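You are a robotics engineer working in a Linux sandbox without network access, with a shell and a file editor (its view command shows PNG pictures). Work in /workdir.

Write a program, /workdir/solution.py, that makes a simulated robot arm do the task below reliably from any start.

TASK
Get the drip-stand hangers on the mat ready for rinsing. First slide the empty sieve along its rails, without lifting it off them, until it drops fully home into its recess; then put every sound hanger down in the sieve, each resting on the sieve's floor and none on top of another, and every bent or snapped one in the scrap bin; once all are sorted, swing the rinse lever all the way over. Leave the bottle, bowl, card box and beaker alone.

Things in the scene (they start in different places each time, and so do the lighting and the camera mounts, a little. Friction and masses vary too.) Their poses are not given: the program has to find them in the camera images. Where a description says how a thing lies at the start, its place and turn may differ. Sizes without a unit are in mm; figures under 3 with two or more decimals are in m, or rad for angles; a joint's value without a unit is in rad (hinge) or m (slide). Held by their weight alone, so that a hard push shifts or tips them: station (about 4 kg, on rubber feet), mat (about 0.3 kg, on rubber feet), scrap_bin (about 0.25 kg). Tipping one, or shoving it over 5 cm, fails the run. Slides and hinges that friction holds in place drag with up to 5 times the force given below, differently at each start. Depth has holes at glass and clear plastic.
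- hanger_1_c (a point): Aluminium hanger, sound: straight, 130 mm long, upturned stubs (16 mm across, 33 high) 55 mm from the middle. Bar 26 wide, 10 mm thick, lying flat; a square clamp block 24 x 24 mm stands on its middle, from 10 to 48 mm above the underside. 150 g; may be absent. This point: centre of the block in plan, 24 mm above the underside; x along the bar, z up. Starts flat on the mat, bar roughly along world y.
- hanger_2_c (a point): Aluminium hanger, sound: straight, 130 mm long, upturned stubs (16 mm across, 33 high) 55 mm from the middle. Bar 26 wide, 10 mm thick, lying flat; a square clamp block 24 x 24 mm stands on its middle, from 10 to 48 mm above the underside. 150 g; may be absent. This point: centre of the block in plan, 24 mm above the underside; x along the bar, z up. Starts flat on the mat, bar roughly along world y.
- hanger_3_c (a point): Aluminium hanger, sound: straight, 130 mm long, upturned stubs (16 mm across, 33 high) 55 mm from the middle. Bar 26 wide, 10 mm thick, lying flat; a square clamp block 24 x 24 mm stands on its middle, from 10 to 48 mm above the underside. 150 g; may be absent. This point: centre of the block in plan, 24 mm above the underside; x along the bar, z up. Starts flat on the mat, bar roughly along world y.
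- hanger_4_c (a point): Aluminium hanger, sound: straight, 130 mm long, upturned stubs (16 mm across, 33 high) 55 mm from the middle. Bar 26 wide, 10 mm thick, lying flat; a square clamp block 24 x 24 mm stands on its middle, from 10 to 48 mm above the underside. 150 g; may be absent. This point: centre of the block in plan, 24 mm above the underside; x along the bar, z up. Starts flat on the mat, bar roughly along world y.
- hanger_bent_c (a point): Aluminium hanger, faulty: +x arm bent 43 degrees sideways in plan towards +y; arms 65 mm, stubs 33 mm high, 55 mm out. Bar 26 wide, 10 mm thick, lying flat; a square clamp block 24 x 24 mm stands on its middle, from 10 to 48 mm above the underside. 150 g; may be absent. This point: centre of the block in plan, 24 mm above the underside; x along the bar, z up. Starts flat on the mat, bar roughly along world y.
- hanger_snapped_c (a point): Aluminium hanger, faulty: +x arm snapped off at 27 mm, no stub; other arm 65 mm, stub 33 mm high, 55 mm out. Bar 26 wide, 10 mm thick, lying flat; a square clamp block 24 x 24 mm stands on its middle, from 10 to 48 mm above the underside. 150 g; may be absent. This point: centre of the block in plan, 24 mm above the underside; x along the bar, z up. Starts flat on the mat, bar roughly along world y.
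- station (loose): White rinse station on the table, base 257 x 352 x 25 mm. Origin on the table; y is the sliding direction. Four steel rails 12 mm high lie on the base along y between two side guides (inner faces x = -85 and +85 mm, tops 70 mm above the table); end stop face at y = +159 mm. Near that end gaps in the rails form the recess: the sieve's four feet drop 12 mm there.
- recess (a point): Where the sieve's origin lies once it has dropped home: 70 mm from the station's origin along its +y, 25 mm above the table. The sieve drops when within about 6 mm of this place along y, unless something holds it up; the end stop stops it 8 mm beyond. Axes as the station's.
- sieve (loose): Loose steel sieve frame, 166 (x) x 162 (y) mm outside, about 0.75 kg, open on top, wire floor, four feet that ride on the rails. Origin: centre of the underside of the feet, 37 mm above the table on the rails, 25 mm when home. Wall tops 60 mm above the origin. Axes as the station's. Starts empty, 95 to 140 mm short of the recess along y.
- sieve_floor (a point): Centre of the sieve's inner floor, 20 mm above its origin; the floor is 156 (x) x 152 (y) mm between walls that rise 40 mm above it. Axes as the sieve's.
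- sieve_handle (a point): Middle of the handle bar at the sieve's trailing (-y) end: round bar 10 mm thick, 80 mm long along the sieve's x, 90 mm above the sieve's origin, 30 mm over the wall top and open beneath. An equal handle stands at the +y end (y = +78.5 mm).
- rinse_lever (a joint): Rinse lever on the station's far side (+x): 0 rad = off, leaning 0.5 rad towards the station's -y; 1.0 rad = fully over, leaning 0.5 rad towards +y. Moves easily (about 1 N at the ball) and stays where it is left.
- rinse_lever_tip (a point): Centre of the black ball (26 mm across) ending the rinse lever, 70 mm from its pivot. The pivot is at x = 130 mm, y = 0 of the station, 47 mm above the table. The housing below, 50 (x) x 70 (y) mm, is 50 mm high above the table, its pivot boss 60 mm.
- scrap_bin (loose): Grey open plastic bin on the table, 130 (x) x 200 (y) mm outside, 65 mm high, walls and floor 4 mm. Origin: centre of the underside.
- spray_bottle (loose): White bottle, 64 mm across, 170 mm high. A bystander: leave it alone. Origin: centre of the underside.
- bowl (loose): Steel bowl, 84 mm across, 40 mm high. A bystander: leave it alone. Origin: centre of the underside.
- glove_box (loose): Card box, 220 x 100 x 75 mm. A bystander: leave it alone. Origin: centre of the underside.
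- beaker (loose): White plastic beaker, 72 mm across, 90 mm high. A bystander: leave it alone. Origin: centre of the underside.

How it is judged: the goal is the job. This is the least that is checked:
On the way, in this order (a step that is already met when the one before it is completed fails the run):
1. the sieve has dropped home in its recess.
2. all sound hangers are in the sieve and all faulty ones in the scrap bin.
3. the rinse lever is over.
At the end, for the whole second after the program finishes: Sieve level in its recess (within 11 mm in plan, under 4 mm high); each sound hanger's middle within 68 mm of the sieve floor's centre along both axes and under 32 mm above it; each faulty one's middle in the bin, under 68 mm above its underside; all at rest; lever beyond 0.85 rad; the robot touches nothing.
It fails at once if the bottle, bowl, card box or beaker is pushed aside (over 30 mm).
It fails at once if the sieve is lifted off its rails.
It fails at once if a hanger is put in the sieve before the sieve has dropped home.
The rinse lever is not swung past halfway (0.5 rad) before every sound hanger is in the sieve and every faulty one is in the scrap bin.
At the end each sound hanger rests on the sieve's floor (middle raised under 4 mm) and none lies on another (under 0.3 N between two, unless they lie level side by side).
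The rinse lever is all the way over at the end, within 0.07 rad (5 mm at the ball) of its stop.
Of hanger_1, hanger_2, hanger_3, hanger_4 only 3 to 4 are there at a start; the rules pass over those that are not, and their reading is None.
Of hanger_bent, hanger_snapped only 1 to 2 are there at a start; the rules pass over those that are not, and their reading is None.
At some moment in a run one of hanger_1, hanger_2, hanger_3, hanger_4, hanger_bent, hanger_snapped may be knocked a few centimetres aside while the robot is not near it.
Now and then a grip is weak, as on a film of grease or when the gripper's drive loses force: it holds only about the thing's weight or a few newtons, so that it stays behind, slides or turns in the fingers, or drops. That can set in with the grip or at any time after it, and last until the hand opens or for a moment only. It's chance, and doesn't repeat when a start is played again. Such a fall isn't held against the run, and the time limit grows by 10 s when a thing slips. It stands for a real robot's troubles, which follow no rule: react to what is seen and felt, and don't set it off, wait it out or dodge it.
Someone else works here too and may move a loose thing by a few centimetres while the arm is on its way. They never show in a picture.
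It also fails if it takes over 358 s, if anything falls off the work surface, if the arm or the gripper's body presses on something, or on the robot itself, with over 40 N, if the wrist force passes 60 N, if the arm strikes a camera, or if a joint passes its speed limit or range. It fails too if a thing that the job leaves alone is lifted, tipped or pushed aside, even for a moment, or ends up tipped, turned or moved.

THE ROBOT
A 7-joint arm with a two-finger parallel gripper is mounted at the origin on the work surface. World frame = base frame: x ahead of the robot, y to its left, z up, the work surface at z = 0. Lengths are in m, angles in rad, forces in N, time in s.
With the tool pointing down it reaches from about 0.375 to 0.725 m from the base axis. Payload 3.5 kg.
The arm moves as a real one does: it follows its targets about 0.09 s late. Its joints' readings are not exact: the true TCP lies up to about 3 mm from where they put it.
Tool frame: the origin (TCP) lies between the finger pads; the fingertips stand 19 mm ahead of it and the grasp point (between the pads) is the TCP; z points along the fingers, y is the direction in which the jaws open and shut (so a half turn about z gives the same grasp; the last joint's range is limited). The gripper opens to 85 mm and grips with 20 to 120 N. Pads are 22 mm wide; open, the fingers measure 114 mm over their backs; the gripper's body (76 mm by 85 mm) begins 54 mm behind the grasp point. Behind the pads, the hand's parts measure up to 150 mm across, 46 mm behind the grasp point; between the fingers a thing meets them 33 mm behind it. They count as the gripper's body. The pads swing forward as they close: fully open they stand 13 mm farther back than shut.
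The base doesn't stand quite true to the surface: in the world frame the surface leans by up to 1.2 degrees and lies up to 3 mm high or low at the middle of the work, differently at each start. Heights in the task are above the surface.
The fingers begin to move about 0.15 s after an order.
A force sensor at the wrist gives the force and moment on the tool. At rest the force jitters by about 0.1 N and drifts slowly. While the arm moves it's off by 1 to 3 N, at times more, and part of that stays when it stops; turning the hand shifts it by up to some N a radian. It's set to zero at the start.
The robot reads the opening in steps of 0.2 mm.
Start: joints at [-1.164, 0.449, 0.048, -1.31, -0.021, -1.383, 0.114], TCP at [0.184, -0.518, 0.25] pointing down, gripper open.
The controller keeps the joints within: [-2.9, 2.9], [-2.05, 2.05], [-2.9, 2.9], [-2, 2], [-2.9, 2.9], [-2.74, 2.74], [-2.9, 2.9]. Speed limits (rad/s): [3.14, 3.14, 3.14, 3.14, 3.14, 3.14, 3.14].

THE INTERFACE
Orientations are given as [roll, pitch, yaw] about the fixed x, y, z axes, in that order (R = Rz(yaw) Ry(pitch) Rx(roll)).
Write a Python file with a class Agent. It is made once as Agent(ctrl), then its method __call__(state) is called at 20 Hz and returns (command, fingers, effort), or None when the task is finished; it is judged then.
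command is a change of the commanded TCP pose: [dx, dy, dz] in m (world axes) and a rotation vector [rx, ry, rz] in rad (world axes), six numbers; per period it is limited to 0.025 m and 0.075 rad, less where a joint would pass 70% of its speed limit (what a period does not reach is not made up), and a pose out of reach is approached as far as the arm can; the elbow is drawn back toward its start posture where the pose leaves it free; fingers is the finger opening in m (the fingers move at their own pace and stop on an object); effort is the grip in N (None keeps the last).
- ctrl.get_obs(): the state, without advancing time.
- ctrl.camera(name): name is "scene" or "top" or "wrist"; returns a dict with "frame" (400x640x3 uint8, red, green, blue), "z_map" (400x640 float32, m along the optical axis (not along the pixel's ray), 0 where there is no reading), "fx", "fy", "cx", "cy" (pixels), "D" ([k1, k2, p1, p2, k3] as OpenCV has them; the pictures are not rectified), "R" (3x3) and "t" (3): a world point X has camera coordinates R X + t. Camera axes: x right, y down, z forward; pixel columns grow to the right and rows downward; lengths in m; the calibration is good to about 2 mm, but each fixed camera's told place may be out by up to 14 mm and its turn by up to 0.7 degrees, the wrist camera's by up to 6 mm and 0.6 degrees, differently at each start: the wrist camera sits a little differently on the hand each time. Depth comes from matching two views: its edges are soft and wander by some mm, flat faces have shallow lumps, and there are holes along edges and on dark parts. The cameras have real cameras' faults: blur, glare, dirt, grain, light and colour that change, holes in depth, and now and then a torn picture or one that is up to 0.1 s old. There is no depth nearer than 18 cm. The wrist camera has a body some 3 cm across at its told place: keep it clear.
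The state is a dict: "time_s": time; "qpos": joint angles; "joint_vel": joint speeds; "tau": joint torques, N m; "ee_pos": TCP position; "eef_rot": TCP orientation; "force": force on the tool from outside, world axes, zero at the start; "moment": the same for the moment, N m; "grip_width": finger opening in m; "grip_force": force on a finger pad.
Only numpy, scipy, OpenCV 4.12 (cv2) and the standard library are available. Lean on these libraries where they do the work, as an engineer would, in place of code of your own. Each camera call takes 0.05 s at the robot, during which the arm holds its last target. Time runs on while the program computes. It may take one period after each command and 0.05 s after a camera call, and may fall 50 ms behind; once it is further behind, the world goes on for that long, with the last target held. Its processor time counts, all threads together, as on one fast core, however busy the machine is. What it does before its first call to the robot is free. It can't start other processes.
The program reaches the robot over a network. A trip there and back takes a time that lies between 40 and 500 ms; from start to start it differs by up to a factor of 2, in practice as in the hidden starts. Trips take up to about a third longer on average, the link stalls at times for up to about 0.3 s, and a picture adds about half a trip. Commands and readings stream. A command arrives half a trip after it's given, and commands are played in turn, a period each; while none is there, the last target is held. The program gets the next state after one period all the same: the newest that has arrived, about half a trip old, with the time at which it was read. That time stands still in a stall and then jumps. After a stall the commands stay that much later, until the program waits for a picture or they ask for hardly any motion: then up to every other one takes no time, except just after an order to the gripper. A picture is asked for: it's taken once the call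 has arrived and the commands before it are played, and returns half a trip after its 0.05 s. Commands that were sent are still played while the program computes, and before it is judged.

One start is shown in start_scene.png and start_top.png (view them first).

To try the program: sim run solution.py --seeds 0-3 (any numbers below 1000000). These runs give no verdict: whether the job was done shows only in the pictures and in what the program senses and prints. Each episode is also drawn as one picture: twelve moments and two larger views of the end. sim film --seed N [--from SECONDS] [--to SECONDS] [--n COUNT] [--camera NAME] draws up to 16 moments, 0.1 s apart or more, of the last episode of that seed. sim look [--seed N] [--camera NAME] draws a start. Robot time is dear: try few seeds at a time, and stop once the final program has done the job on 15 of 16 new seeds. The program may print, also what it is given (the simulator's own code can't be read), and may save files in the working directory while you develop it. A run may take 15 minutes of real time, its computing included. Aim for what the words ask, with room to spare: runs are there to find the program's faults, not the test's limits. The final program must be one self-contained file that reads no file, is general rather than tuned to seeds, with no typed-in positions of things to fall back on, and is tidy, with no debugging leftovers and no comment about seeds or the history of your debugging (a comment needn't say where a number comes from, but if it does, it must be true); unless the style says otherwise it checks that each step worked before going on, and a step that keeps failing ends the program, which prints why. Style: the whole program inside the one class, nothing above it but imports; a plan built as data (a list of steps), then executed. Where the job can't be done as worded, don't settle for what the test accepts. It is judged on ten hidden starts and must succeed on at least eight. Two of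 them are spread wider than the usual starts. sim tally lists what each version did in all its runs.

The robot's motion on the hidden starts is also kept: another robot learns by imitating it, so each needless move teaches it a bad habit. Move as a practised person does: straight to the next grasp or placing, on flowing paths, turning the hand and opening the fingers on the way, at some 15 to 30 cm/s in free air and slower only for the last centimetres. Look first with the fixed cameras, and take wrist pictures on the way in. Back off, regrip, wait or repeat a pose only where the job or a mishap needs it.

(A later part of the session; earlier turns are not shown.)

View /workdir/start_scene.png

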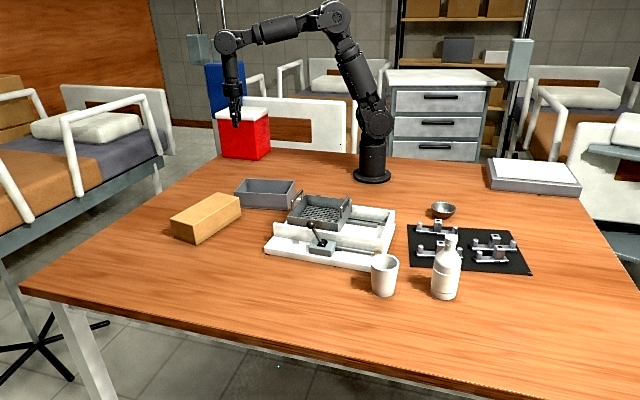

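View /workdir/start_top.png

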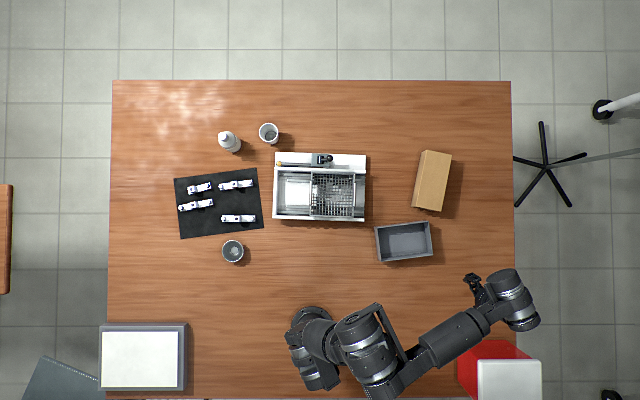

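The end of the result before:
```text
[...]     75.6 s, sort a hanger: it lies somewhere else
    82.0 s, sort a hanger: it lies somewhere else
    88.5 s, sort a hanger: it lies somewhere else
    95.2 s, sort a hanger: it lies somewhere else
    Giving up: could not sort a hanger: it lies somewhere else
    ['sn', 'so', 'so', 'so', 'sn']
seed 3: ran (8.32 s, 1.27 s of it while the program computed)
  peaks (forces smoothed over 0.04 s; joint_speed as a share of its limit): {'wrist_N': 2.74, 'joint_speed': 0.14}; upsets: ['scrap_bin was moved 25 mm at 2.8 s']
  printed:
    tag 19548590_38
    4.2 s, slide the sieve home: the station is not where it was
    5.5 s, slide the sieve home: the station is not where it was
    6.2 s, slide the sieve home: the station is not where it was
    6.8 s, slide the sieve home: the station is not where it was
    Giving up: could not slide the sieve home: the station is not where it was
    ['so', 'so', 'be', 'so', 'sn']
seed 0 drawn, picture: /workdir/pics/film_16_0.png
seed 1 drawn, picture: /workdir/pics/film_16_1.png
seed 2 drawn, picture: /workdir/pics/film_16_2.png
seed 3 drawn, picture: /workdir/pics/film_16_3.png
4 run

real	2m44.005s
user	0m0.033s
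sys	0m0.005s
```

```bash
cd /workdir/dev/runs; tail -n 22 19548538_96.txt|cut -c1-170; for t in 19548498_89 19548497_31 19548590_38; do echo; echo $t; grep -v "fit.*station.*0\.0 \[" $t.txt | cut -c1-170 | awk '{k=$1; n[k]++; if(n[k]<7)print}' | head -n 105; done
```

```text
52.7 berth [-18.1   1.7  55. ] 0.0106 ..........................................#############.....##############....
55.4   fit 15 sieve [588.8  35.7  23.6] [ 1.4  1.1 -3.1] 0.25 0.01 [-4.2 -0.9  0. ]
55.4   fit 15 station [587.3 -33.9  -3.2] [ 1.5  0.3 -3.1] 0.21 0.0 [  2.7 -70.2 -25. ]
55.4 station True [-2.3 70.2 25. ]
55.4 berth [-10.2   1.6  55. ] 0.0059 ...............##########...................#.................##############..
57.6 grasp [0.4536 0.4439 0.0413] [180.   0.  14.]
60.8   fit 16 sound [443.4 439.2   6.4] [  0.8  -1.4 108.9] 0.94 0.01 [-166.6  394.4  -30.2]
60.8   fit 16 snapped [444.8 436.3   6.2] [ -0.3   1.3 -70.4] 0.85 0.08 [-165.   391.6  -30.2]
60.8 grasp [0.4441 0.4385 0.0413] [180.   0.  19.]
63.0 berth [27.8  1.6 55. ] 0.0039 ...............##########...#############...#.................##############..
66.3   fit 17 sieve [595.2  35.9  23.5] [ 1.4  0.3 -3.5] 0.16 0.17 [ 6.4  0.5 -0. ]
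66.3 station False [-2.3 70.2 25. ]
66.9   fit 18 sieve [595.1  35.7  23.5] [ 1.4  0.3 -3.3] 0.15 0.19 [6.3 0.3 0. ]
66.9 station False [-2.3 70.2 25. ]
67.6   fit 19 sieve [595.2  35.8  23.5] [ 1.5  0.3 -3.5] 0.17 0.18 [6.4 0.5 0.1]
67.6 station False [-2.3 70.2 25. ]
68.3   fit 20 sieve [595.   35.9  23.5] [ 1.4  0.3 -3.6] 0.16 0.18 [6.2 0.5 0.1]
68.3 station False [-2.3 70.2 25. ]
68.9   fit 21 sieve [595.1  35.8  23.5] [ 1.5  0.2 -3.5] 0.16 0.17 [6.2 0.5 0. ]
68.9 station False [-2.3 70.2 25. ]
69.5   fit 22 sieve [595.1  35.9  23.6] [ 1.5  0.3 -3.5] 0.17 0.18 [6.3 0.5 0.1]
69.5 station False [-2.3 70.2 25. ]

19548498_89
0.4 mount [ 0.0031 -0.0048  0.0014] ['sound [506.  304.    3.7] [ 1.1 -0.6 96. ]', 'sound [562.  324.    2.7] [ 1.1 -0.6 96. ]', 'sound [430.  300.    5.2] [ 1.1 -0.6 96.
4.9   fit 2 sieve [555.2 -46.2  33.5] [0.5 1.2 6.1] 0.62 0.0 [  7.7 -15.1  -3. ]
4.9   fit 2 station [551.4 -16.4  -3. ] [0.7 1.1 6. ] 0.13 0.05 [  0.1  29.7 -36.7]
4.9 station False [  9.5 -67.2  34. ]
6.2   fit 3 sieve [555.3 -46.1  33.5] [0.4 1.1 6. ] 0.48 0.0 [0.1 0.1 0. ]
6.2   fit 3 station [553.  -13.6  -3.1] [0.6 1.1 5.5] 0.13 0.04 [  1.8  32.3 -36.8]
6.2 station False [  9.7 -67.2  34. ]
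6.8   fit 4 sieve [555.3 -46.1  33.5] [0.4 1.1 6. ] 0.51 0.0 [-0.1 -0.  -0. ]
6.8   fit 4 station [552.6 -10.7  -3.1] [0.6 1.1 5.4] 0.13 0.04 [  1.8  35.2 -36.8]
6.8 station True [ -1.4 -35.1  36.9]
12.0   fit 5 sieve [536.2  62.1  23.6] [ 1.8 11.6  6.8] 0.18 0.16 [ -8.6   2.4 -11.2]
12.0 station False [-1.4 72.  36.9]
13.4   fit 6 sieve [538.5  62.5  20. ] [1.4 8.1 6.6] 0.35 0.03 [ -6.1   2.5 -14.7]
13.4 station True [-4.2 57.1 23.5]
17.7   fit 7 sieve [538.5  76.9  20.6] [0.5 1.2 6. ] 0.72 0.02 [ 1.3 -0.6  0.7]
17.7 station True [-1.6 70.7 24.8]
17.7 grasp [0.4934 0.429  0.0371] [180.   0.   6.]
20.2   fit 8 bent [487.2 447.4  -0.8] [ 1.5 -0.4 93.7] 0.85 0.02 [-11.9 373.6 -24.9]
20.2   fit 8 snapped [485.3 444.7  -0.7] [ -1.6   1.1 -47.7] 0.66 0.11 [-14.1 371.1 -24.8]
20.2 grasp [0.4881 0.4472 0.0341] [180.   0.   4.]
22.4 berth [19.1  5.  39. ] 0.0275 .............................................................
27.2   fit 9 bin [ 359.1 -404.2   -0.9] [0.4 0.9 4. ] 0.59 0.02 [-228.  -460.   -22.6]
27.2 berth [19.4  4.7 39. ] 0.0275 .............................................................
29.6 grasp [0.5774 0.293  0.0341] [180. -17.   6.]
33.9   fit 10 sound [571.8 310.1  -1.7] [ 1.4 -0.6 98.8] 0.96 0.0 [ 58.  228.3 -23. ]
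33.9   fit 10 snapped [573.8 305.9  -1.7] [ -1.4   0.3 -80.6] 0.82 0.06 [ 59.4 223.9 -22.9]
33.9 grasp [0.5728 0.3099 0.0333] [180. -17.   9.]
36.1 berth [53.1  0.6 55. ] 0.0104 ..............................................................................
38.6   fit 11 sieve [551.1  78.2  21.2] [0.5 2.1 6.1] 0.2 0.23 [12.7 -0.   0.9]
38.6 station False [-1.6 70.7 24.8]
39.4   fit 12 sieve [551.2  78.3  21.4] [0.5 2.1 6. ] 0.2 0.23 [12.8  0.   1. ]
39.4 station False [-1.6 70.7 24.8]
40.1   fit 13 sieve [551.1  78.5  21.3] [0.6 1.9 5.7] 0.18 0.22 [12.7  0.3  0.9]
40.1 station False [-1.6 70.7 24.8]
40.7   fit 14 sieve [551.1  78.4  21.5] [0.6 2.2 6.2] 0.19 0.24 [12.7  0.2  1.1]
40.7 station False [-1.6 70.7 24.8]
41.4   fit 15 sieve [551.3  78.4  21.4] [0.5 2.1 5.9] 0.2 0.22 [12.9  0.2  1. ]
41.4 station False [-1.6 70.7 24.8]
42.0   fit 16 sieve [539.8  77.   21.6] [0.5 1.5 6.3] 0.3 0.0 [ 1.4 -0.1  1. ]
42.0 station True [-1.9 70.9 24.9]
42.0 berth [52.8  0.6 55. ] 0.0103 ..............................................................................
44.3 grasp [0.5214 0.273  0.0351] [180.   0.   6.]
46.6   fit 17 sound [514.2 289.2  -0.9] [ 1.9 -0.5 96.3] 0.92 0.01 [ -1.7 213.6 -24.5]
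46.6   fit 17 snapped [514.2 291.2  -0.8] [ 1.7 -0.7 96.4] 0.89 0.05 [ -1.5 215.5 -24.4]
46.6 grasp [0.5154 0.2891 0.0341] [180.   0.   6.]
48.8 berth [15.2  0.6 55. ] 0.0099 ...........................................................#############......
51.3   fit 18 sieve [538.7  77.   20.8] [0.5 1.3 5.9] 0.4 0.01 [-1.1  0.2 -0.8]
51.3 station True [-1.4 71.1 25. ]
51.3 berth [15.5  0.6 55. ] 0.0099 ...........................................................###############....
53.5 grasp [0.4454 0.269  0.0367] [180.   0.   6.]
56.0   fit 19 sound [440.1 284.1   0.7] [ 1.7 -0.4 96.1] 0.92 0.01 [-76.3 215.9 -23.8]
56.0   fit 19 snapped [439.9 285.4   0.5] [ 2.1 -0.3 96.1] 0.89 0.04 [-76.3 217.2 -24. ]
56.0 grasp [0.4411 0.2839 0.0356] [180.   0.   6.]
58.1 berth [-20.5   0.6  55. ] 0.0099 .........................................#############.....###############....
60.6   fit 20 sieve [539.7  76.6  20.7] [0.4 0.9 6.2] 0.24 0.03 [ 1.  -0.5 -0.1]
60.6 station True [-0.3 71.9 24.8]
60.6 berth [-20.    0.5  55. ] 0.01 .........................................#############......#############.....
62.8 grasp [0.4134 0.413  0.0386] [180.   0.  22.]
67.8   fit 23 sound [287.  261.2  24.5] [-89.7   0.7 -79.9] 0.21 0.69 [-231.4  210.7   -1.1]
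67.8   fit 23 sound [291.5 259.7  24.4] [ 88.8   1.1 104.4] 0.24 0.69 [-227.1  208.8   -1.3]
67.8   fit 23 sound [284.4 262.9  24.6] [89.5 -0.6 96.6] 0.23 0.69 [-233.7  212.8   -1.1]
67.8   fit 23 sound [286.3 261.8  24.4] [-89.1   0.4 -80.5] 0.22 0.68 [-231.9  211.4   -1.3]
67.8   fit 23 sound [297.8 264.   15.2] [-78.3  -3.3 -74.2] 0.22 0.62 [-220.2  212.3  -10.3]
67.8   fit 23 sound [297.  264.9  14. ] [ 75.9   2.7 102.8] 0.22 0.61 [-220.8  213.3  -11.5]
70.7 berth [-56.    0.5  55. ] 0.0099 .......................#############.....#############......#############.....
73.1   fit 24 sound [281.  278.    3.8] [ 60.    6.7 176.6] 0.34 0.41 [-235.2  228.   -22.1]
73.1   fit 24 sound [281.9 278.8  17.9] [-81.5  13.  -10.8] 0.23 0.57 [-234.4  228.8   -8. ]
73.1   fit 24 sound [281.7 280.8  -1.6] [-51.4 -11.8  -6.4] 0.41 0.28 [-234.1  230.7  -27.4]
73.1   fit 24 sound [286.3 275.1   7. ] [-89.7  -1.   -6. ] 0.27 0.31 [-230.2  224.5  -18.7]
73.1   fit 24 sound [281.2 278.6  18.2] [ 81.7 -13.1 169.4] 0.27 0.55 [-235.2  228.6   -7.7]
73.1   fit 24 sound [284.  276.5  16.2] [ 84.8 -10.  171.1] 0.25 0.51 [-232.6  226.2   -9.6]
74.3   fit 25 sound [279.9 279.2  17.2] [-79.6   9.1  -9.8] 0.26 0.6 [-236.4  229.4   -8.7]
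74.3   fit 25 sound [278.5 281.   17.3] [ 81.  -10.4 165.6] 0.28 0.54 [-237.5  231.3   -8.7]
74.3   fit 25 sound [331.7 283.9  -5. ] [-35.8  14.4  -7.8] 0.43 0.27 [-184.   228.3  -30.1]
74.3   fit 25 sound [279.4 284.    8.4] [ 69.2  -0.9 167.6] 0.26 0.54 [-236.2  234.1  -17.5]
74.3   fit 25 sound [279.  280.2  17.3] [-80.7   9.9 -13.3] 0.29 0.55 [-237.1  230.5   -8.6]
74.3   fit 25 sound [279.9 279.   16.1] [ 79.4  -9.  170.5] 0.25 0.58 [-236.4  229.2   -9.8]
80.5   fit 27 sound [314.1 254.7  24.4] [-89.8  -1.7 -44.3] 0.26 0.27 [-205.1  201.4   -0.8]
80.5   fit 27 sound [313.9 253.5  24.3] [ 89.7   0.8 136.2] 0.27 0.26 [-205.5  200.2   -1. ]
80.5   fit 27 sound [313.9 254.8  24. ] [ 89.2  -0.2 137.4] 0.27 0.26 [-205.3  201.5   -1.3]
80.5   fit 27 sound [313.  254.8  24.1] [-89.4  -1.1 -45. ] 0.27 0.27 [-206.2  201.7   -1.1]
80.5   fit 27 sound [303.  295.1  13.6] [124.   -4.6 -33.4] 0.31 0.35 [-211.6  242.7  -12. ]
80.5   fit 27 sound [303.5 296.7  12.8] [-124.6    3.2  149.7] 0.27 0.41 [-210.9  244.2  -12.8]
81.7   fit 28 sound [312.3 254.5  23.6] [ 88.7   0.7 134.1] 0.26 0.27 [-206.9  201.4   -1.6]
81.7   fit 28 sound [312.6 254.7  23.9] [-89.3  -3.2 -46.6] 0.25 0.27 [-206.6  201.5   -1.4]
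81.7   fit 28 sound [313.8 254.9  23.9] [-89.1  -0.9 -43.8] 0.26 0.27 [-205.4  201.6   -1.3]
81.7   fit 28 sound [313.2 254.8  23.1] [ 87.6   0.5 135.5] 0.28 0.27 [-206.   201.6   -2.1]
81.7   fit 28 sound [270.6 286.7  21.3] [ 84.6  -3.6 155.2] 0.26 0.64 [-244.8  237.8   -4.8]
81.7   fit 28 sound [280.4 296.2  16.6] [-120.8   -9.9  -35.5] 0.25 0.53 [-234.   246.2   -9.4]
87.9   fit 30 sound [270.  280.7  23.8] [-87.9   1.4 -19.5] 0.22 0.69 [-246.1  232.    -2.3]
87.9   fit 30 sound [270.  280.6  23.5] [ 87.   -1.4 160.9] 0.23 0.68 [-246.1  231.8   -2.6]
87.9   fit 30 sound [270.8 277.5  24.1] [ 88.3  -1.6 164.2] 0.22 0.69 [-245.7  228.7   -1.9]
87.9   fit 30 sound [269.8 282.9  23.5] [-87.7   1.3 -22.5] 0.25 0.66 [-246.1  234.2   -2.5]
87.9   fit 30 sound [275.7 292.9  10.4] [-87.6 -12.9 -37.5] 0.28 0.44 [-238.9  243.4  -15.6]
87.9   fit 30 sound [276.6 293.1  10.3] [ 87.6  12.7 143.3] 0.3 0.45 [-238.   243.5  -15.7]
90.7 berth [-56.    0.5  55. ] 0.0099 .......................#############.....#############......#############.....
93.9   fit 31 sieve [539.1  76.4  20.9] [0.4 0.9 6.2] 0.37 0.04 [-0.6 -0.2  0.2]
93.9 station True [-0.6 71.  24.9]
93.9 berth [-56.    0.5  55. ] 0.0099 .......................##############....#############......#############.....
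97.8   fit 32 sieve [538.4  76.7  20.8] [0.4 1.4 6.1] 0.7 0.04 [-0.7  0.4 -0.1]
97.8 station True [-1.6 70.5 25. ]
97.8   fit 32 sound [555.5  79.4  40.5] [ 1.5 -0.4 96.1] 0.93 0.0 [16.8  1.  20.1]
97.8   fit 32 sound [593.5  84.   39.7] [ 0.7 -0.4 96.2] 0.95 0.01 [55.1  1.6 20.2]
97.8   fit 32 sound [521.4  75.1  41.3] [ 1.4 -0.4 96.1] 0.91 0.02 [-17.5   0.3  20.1]
97.8   fit 32 sound [485.8  72.4  42. ] [ 1.3 -0.5 96.4] 0.76 0.03 [-53.2   1.4  19.9]

19548497_31
0.5 mount [-0.0014 -0.0065 -0.0029] ['snapped [538.  228.    3.9] [-0.4 -1.  96. ]', 'sound [606.  228.    4.2] [-0.4 -1.  96. ]', 'sound [530.  388.    6.6] [-0.2 -1.  8
4.4   fit 2 sieve [ 542.4 -147.8   34.7] [ 0.8 -0.2 -3. ] 0.51 0.01 [-7.6 -0.2  0.3]
4.4 station True [ -0.2 -37.   36.6]
9.5   fit 3 sieve [545.1 -38.   23.8] [ 0.8 -0.1 -2. ] 0.73 0.0 [ -3.1   0.7 -12.7]
9.5 station True [ 1.6 71.4 24.7]
9.5 grasp [0.5365 0.2251 0.0395] [180.   0.   6.]
11.7   fit 4 snapped [535.5 227.2   5.8] [ 0.1 -0.7 91.6] 0.94 0.01 [-19.1 264.4 -21.8]
11.7 grasp [0.5356 0.2267 0.0408] [180.   0.   2.]
13.8 berth [ 0.2 20.1 39. ] 0.048 .............................................................
17.8   fit 5 bin [ 421.7 -418.9   -6.7] [ 0.8 -0.3 -3.7] 0.83 0.02 [-109.7 -385.5  -24.7]
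17.8 berth [ 0.4 19.9 39. ] 0.048 .............................................................
20.0 grasp [0.6045 0.2251 0.0398] [180.   0.   6.]
24.1   fit 6 sound [600.3 225.8   5.9] [ 0.4 -0.8 96.6] 0.95 0.0 [ 45.8 265.3 -21.9]
24.1   fit 6 snapped [600.2 228.2   5.9] [ 0.5 -0.8 96.4] 0.88 0.04 [ 45.5 267.7 -21.9]
24.1 grasp [0.6007 0.2254 0.0409] [180.   0.   7.]
26.3 berth [45.7  0.9 55. ] 0.0195 ..............................................................................
29.0   fit 7 sieve [545.4 -37.6  23.7] [ 0.8 -0.1 -1.6] 0.3 0.01 [ 0.3  0.4 -0.2]
29.0 station True [ 1.7 70.5 24.6]
29.0 berth [45.6  0.9 55. ] 0.0195 ..............................................................................
31.1 grasp [0.6005 0.3891 0.0426] [180. -17.   6.]
34.5   fit 8 sound [594.7 391.8   8.3] [ 0.1 -0.9 95.5] 0.94 0.01 [ 37.2 430.4 -21.7]
34.5   fit 8 snapped [594.4 395.8   8.4] [-0.7 -0.9 95.7] 0.87 0.07 [ 36.8 434.4 -21.7]
34.5 grasp [0.5948 0.3913 0.0433] [180. -17.   5.]
36.6 berth [-0.2  0.9 55. ] 0.0193 .......................................................#############..........
39.9   fit 9 sieve [544.1 -38.2  25. ] [ 0.9 -0.1 -2.1] 0.67 0.0 [-1.2 -0.6  1.3]
39.9 station True [ 0.1 71.2 24.6]
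39.9 berth [ 1.1  1.  55. ] 0.02 ........................................................##############........
42.2 grasp [0.5285 0.3851 0.0422] [180.   0.  -2.]
45.5   fit 10 sound [522.3 387.9   7.7] [ 0.3 -0.7 87.9] 0.95 0.01 [-37.6 424.7 -23.6]
45.5   fit 10 snapped [522.2 384.7   7.7] [ -0.5   0.7 -91.9] 0.86 0.05 [-37.6 421.5 -23.6]
45.5 grasp [0.5225 0.3875 0.0427] [180.   0.  -2.]
47.5 berth [-44.9   1.   55. ] 0.02 .................................#############..........##############........
50.7   fit 11 sieve [545.  -38.7  24.1] [ 0.7 -0.3 -2. ] 0.38 0.0 [ 0.9 -0.5 -0.9]
50.7 station True [ 0.3 71.1 24.8]
50.7 berth [-44.6   0.8  55. ] 0.02 .................................##############.........##############........
54.6   fit 12 sieve [545. -38.  24.] [ 0.8 -0.1 -2.1] 0.73 0.01 [ 0.   0.8 -0.1]
54.6 station True [ 1.4 71.  25. ]
54.6   fit 12 sound [591.9 -40.5  44.1] [ 0.2 -0.7 88. ] 0.95 0.01 [47.  -0.5 20.1]
54.6   fit 12 sound [500.8 -37.   44. ] [-0.2 -0.9 87.6] 0.88 0.05 [-44.1  -0.3  20.2]
54.6   fit 12 sound [546.6 -38.2  44.1] [ 0.1 -0.7 87.3] 0.93 0.01 [ 1.7  0.1 20.1]
54.6 grasp [0.2338 0.0234 0.0346] [180.   0.  -6.]
59.6   fit 16 snapped [68.2 29.5 11.1] [173.1  -2.7 -62.1] 0.52 0.08 [-478.9   50.   -12.5]
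59.6   fit 16 snapped [72.2 25.9 10.1] [177.2  -0.6 -60.3] 0.55 0.1 [-474.9   46.5  -13.6]
59.6   fit 16 snapped [65.7 25.9 13. ] [162.   -3.  -60.3] 0.74 0.08 [-481.4   46.3  -10.7]
59.6   fit 16 snapped [52.2 61.9  9.6] [-169.2    3.2  115.4] 0.52 0.08 [-496.1   81.7  -14.5]
59.6   fit 16 snapped [75.1 27.3 -3.1] [ 37.6  -5.4 -60.3] 0.46 0.36 [-472.1   47.8  -26.8]
59.6   fit 16 snapped [70.4 29.1 10.2] [177.   -0.8 -58.7] 0.54 0.09 [-476.8   49.6  -13.5]
66.1   fit 17 snapped [ 93.6  58.6 229.8] [-90.9 -40.8  95.5] 0.19 0.02 [-454.2   83.   205.6]
66.1   fit 17 snapped [ 87.4  19.7 195.9] [-89.1  41.9 -84.1] 0.12 0.22 [-459.1   43.5  172.3]
66.1   fit 17 snapped [ 82.9  62.9 241.2] [ 89. -52.  96.] 0.14 0.32 [-465.    87.1  216.9]
66.1   fit 17 snapped [ 97.5  19.3 193.8] [ 91.1  43.  -84. ] 0.15 0.02 [-448.9   43.4  170.2]
66.1   fit 17 snapped [ 97.5  19.8 195.8] [ 91.1  41.3 -84. ] 0.15 0.02 [-449.    44.   172.2]
66.1   fit 17 snapped [ 98.3  10.2 194.2] [ 90.8  34.3 -84.4] 0.15 0.02 [-447.9   34.4  170.7]
66.8   fit 18 snapped [47.6 -7.4 27.2] [-156.8   49.1  -82.1] 0.41 0.22 [-498.2   12.5    4.1]
66.8   fit 18 snapped [65.8 -9.  27.6] [168.8  56.6 -74.2] 0.21 0.4 [-480.    11.6    4.5]
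66.8   fit 18 snapped [48.1 -2.2 26.4] [-152.1   53.5  -80.4] 0.38 0.38 [-497.9   17.8    3.2]
66.8   fit 18 snapped [73.1  1.9 19.6] [121.9  46.9 -64.5] 0.15 0.41 [-473.    22.6   -3.7]
66.8   fit 18 snapped [45.8 25.9 -1.2] [ -8.7  72.5 -62.8] 0.25 0.24 [-501.3   45.4  -24.8]
66.8   fit 18 snapped [63.6 -9.2 29.9] [171.4  55.  -74.8] 0.22 0.38 [-482.1   11.3    6.7]
72.3   fit 20 snapped [ 59.1 -36.1  11.5] [ 178.    -0.5 -113. ] 0.53 0.08 [-485.7  -15.9  -11.3]
72.3   fit 20 snapped [71.2 -8.5 11.3] [-1.772e+02  1.000e-01  6.580e+01] 0.54 0.07 [-474.6   12.1  -11.9]
72.3   fit 20 snapped [ 64.1 -27.1  11.5] [ 178.1   -0.8 -106.1] 0.47 0.1 [-481.    -6.8  -11.4]
72.3   fit 20 snapped [92.1 -0.1 -2.2] [-87.4   0.7  51. ] 0.48 0.1 [-454.    21.   -25.5]
72.3   fit 20 snapped [71.9 -7.7 11.3] [-177.3    0.2   66.5] 0.55 0.09 [-473.9   12.9  -11.9]
72.3   fit 20 snapped [71.8 -6.  11.2] [-1.774e+02  1.000e-01  6.870e+01] 0.55 0.08 [-474.1   14.6  -12. ]
73.3   fit 21 snapped [ 60.2 -32.1  11.6] [ 177.2   -0.4 -109.9] 0.54 0.07 [-484.7  -11.9  -11.2]
73.3   fit 21 snapped [73.4  5.7 11.2] [-177.1    0.4   74. ] 0.47 0.09 [-472.9   26.3  -12.2]
73.3   fit 21 snapped [ 63.7 -26.3  11.5] [ 177.2   -0.6 -106. ] 0.48 0.09 [-481.4   -6.   -11.4]
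73.3   fit 21 snapped [91.8  1.1 -2.1] [-86.9   0.5  52.3] 0.49 0.11 [-454.4   22.2  -25.5]
73.3   fit 21 snapped [71.1 -4.  11.5] [-177.2    0.    70.2] 0.51 0.07 [-474.9   16.6  -11.8]
73.3   fit 21 snapped [73.6  4.6 11.2] [-176.8    0.4   72.9] 0.47 0.09 [-472.7   25.2  -12.2]
78.7   fit 23 snapped [ 56.5 -38.1  12. ] [ 176.7   -0.4 -116.8] 0.55 0.07 [-488.2  -18.   -10.7]
78.7   fit 23 snapped [ 55.9 -40.6  11.8] [ 1.767e+02 -1.000e-01 -1.158e+02] 0.54 0.07 [-488.8  -20.5  -10.9]
78.7   fit 23 snapped [73.4 -2.7 11.8] [-175.5   -0.    65.9] 0.57 0.07 [-472.6   17.9  -11.4]
78.7   fit 23 snapped [73.7 -2.1 11.8] [-1.752e+02  1.000e-01  6.620e+01] 0.57 0.07 [-472.3   18.6  -11.5]
78.7   fit 23 snapped [ 56.4 -40.   11.8] [ 176.7   -0.2 -115.8] 0.54 0.07 [-488.3  -19.9  -10.8]
78.7   fit 23 snapped [ 63.  -42.2   8.5] [ 139.8    0.5 -114. ] 0.45 0.07 [-481.6  -22.   -14.2]
79.5   fit 24 snapped [ 57.2 -38.1  11.9] [ 176.4   -0.3 -116. ] 0.57 0.08 [-487.5  -18.   -10.8]
79.5   fit 24 snapped [75.6  2.3 11.7] [-174.7    0.8   66.3] 0.55 0.08 [-470.6   23.1  -11.6]
79.5   fit 24 snapped [ 58.6 -35.4  11.9] [ 176.    -0.5 -114.8] 0.55 0.08 [-486.2  -15.3  -10.9]
79.5   fit 24 snapped [ 57.6 -38.2  11.8] [ 1.768e+02 -1.000e-01 -1.166e+02] 0.57 0.08 [-487.1  -18.1  -10.9]
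79.5   fit 24 snapped [ 62.6 -23.6   1.9] [  -2.    -0.4 -105.9] 0.39 0.53 [-482.7   -3.4  -21. ]
79.5   fit 24 snapped [ 68.2 -13.4  12.4] [-173.4   -0.5   59.9] 0.56 0.05 [-477.5    7.1  -10.7]
85.1   fit 26 snapped [61.8 12.9  4.5] [ 5.4 -3.7 87.6] 0.34 0.52 [-484.8   33.   -18.9]
85.1   fit 26 snapped [61.4 20.9  4.6] [-22.5  -0.1  88.6] 0.33 0.43 [-485.5   41.   -19. ]
85.1   fit 26 snapped [61.6 20.   4.6] [-22.   -0.4  87.8] 0.31 0.41 [-485.3   40.1  -18.9]
85.1   fit 26 snapped [61.6 12.1  4.7] [ 6.5 -3.9 87. ] 0.36 0.52 [-484.9   32.2  -18.8]
85.1   fit 26 snapped [66.7 20.9  3.1] [-28.5  -3.4  79.5] 0.39 0.36 [-480.1   41.2  -20.5]
85.1   fit 26 snapped [43.9 15.4 28.2] [115.8 -17.3  96.2] 0.27 0.59 [-502.7   35.3    4.8]
86.0   fit 27 snapped [63.1 12.1  2. ] [ 3.  -0.6 87.1] 0.36 0.5 [-483.5   32.2  -21.4]
86.0   fit 27 snapped [56.6 13.   6.2] [-15.2  -2.5  78.7] 0.38 0.29 [-490.    33.   -17.2]
86.0   fit 27 snapped [61.2 13.1  5.5] [-20.   -1.6  78.3] 0.33 0.35 [-485.4   33.3  -18. ]
86.0   fit 27 snapped [58.2 23.2  5.1] [ 7.4 -4.2 96.1] 0.32 0.56 [-488.7   43.2  -18.5]
86.0   fit 27 snapped [53.8 25.1 10.7] [34.8 -8.2 91.8] 0.22 0.65 [-493.2   45.   -12.9]
86.0   fit 27 snapped [ 63.3 -16.8  13. ] [162.8   2.5 -89.4] 0.55 0.07 [-482.2    3.5  -10. ]
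91.6   fit 29 snapped [43.1 48.1  4.3] [-20.4  -0.5 115.5] 0.35 0.33 [-504.8   67.5  -19.6]
91.6   fit 29 snapped [44.3 47.5  1.5] [ -0.4   0.3 113.7] 0.41 0.36 [-503.5   66.9  -22.3]
91.6   fit 29 snapped [62.7 11.9  3.2] [ -2.6   6.2 -55.4] 0.36 0.46 [-483.8   32.1  -20.2]
91.6   fit 29 snapped [62.2 12.7  3.3] [ -4.1   6.6 -54.7] 0.36 0.46 [-484.4   32.8  -20.1]
91.6   fit 29 snapped [63.6 13.3  3.2] [ -3.4   6.1 -53.5] 0.38 0.48 [-483.    33.5  -20.3]
91.6   fit 29 snapped [43.3 50.6  4.6] [-22.6   0.3 118.1] 0.34 0.49 [-504.6   70.1  -19.4]
92.6   fit 30 snapped [44.8 43.5  6.3] [-18.6  -3.2 114.5] 0.33 0.31 [-502.9   63.   -17.5]
92.6   fit 30 snapped [40.3 41.   6.8] [-12.7  -3.6 117.7] 0.4 0.22 [-507.3   60.4  -17. ]
92.6   fit 30 snapped [48.1 41.4  3. ] [  6.3  -1.9 117.8] 0.42 0.41 [-499.5   61.   -20.8]
92.6   fit 30 snapped [34.1 30.5 35.8] [125.5 -14.3 116.4] 0.3 0.54 [-513.    50.    12.2]

19548590_38
0.4 mount [-0.0011 -0.0026  0.0038] ['sound [458.  224.   -2.1] [ -0.8   0.4 104. ]', 'sound [518.  240.   -1.3] [-0.8  0.3 96. ]', 'bent [510.  388.   -1.9] [-0.8  0.3 9
4.2   fit 2 sieve [ 554.  -244.6   31.8] [ 0.8 -1.   2.1] 0.37 0.01 [ 4.7 15.2 -6.1]
4.2   fit 2 station [ 553.7 -212.8   -3.7] [ 1.3 -1.1  2.2] 0.13 0.04 [  0.2  31.2 -36. ]
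4.2 station False [  6.5 -37.1  30.9]
5.5   fit 3 sieve [ 553.9 -244.5   31.6] [ 0.8 -1.1  2.1] 0.53 0.0 [-0.1  0.1 -0.2]
5.5   fit 3 station [ 554.3 -212.7   -4.2] [ 1.1 -1.1  1.8] 0.12 0.05 [  0.8  31.3 -36.2]
5.5 station False [  6.4 -37.   30.7]
6.2   fit 4 sieve [ 553.9 -244.4   31.7] [ 0.8 -1.1  2.1] 0.54 0.0 [0.  0.1 0.1]
6.2   fit 4 station [ 554.8 -215.9   -4.6] [ 1.  -1.   1.7] 0.12 0.05 [  1.2  28.  -36.7]
6.2 station False [  6.5 -36.9  30.8]
6.8   fit 5 sieve [ 553.9 -244.4   31.6] [ 0.8 -1.1  2. ] 0.54 0.0 [-0.   0.  -0.1]
6.8   fit 5 station [ 554.9 -217.9   -3.9] [ 1.3 -1.   1.7] 0.13 0.05 [  1.3  26.  -36. ]
6.8 station False [  6.4 -36.9  30.7]
```

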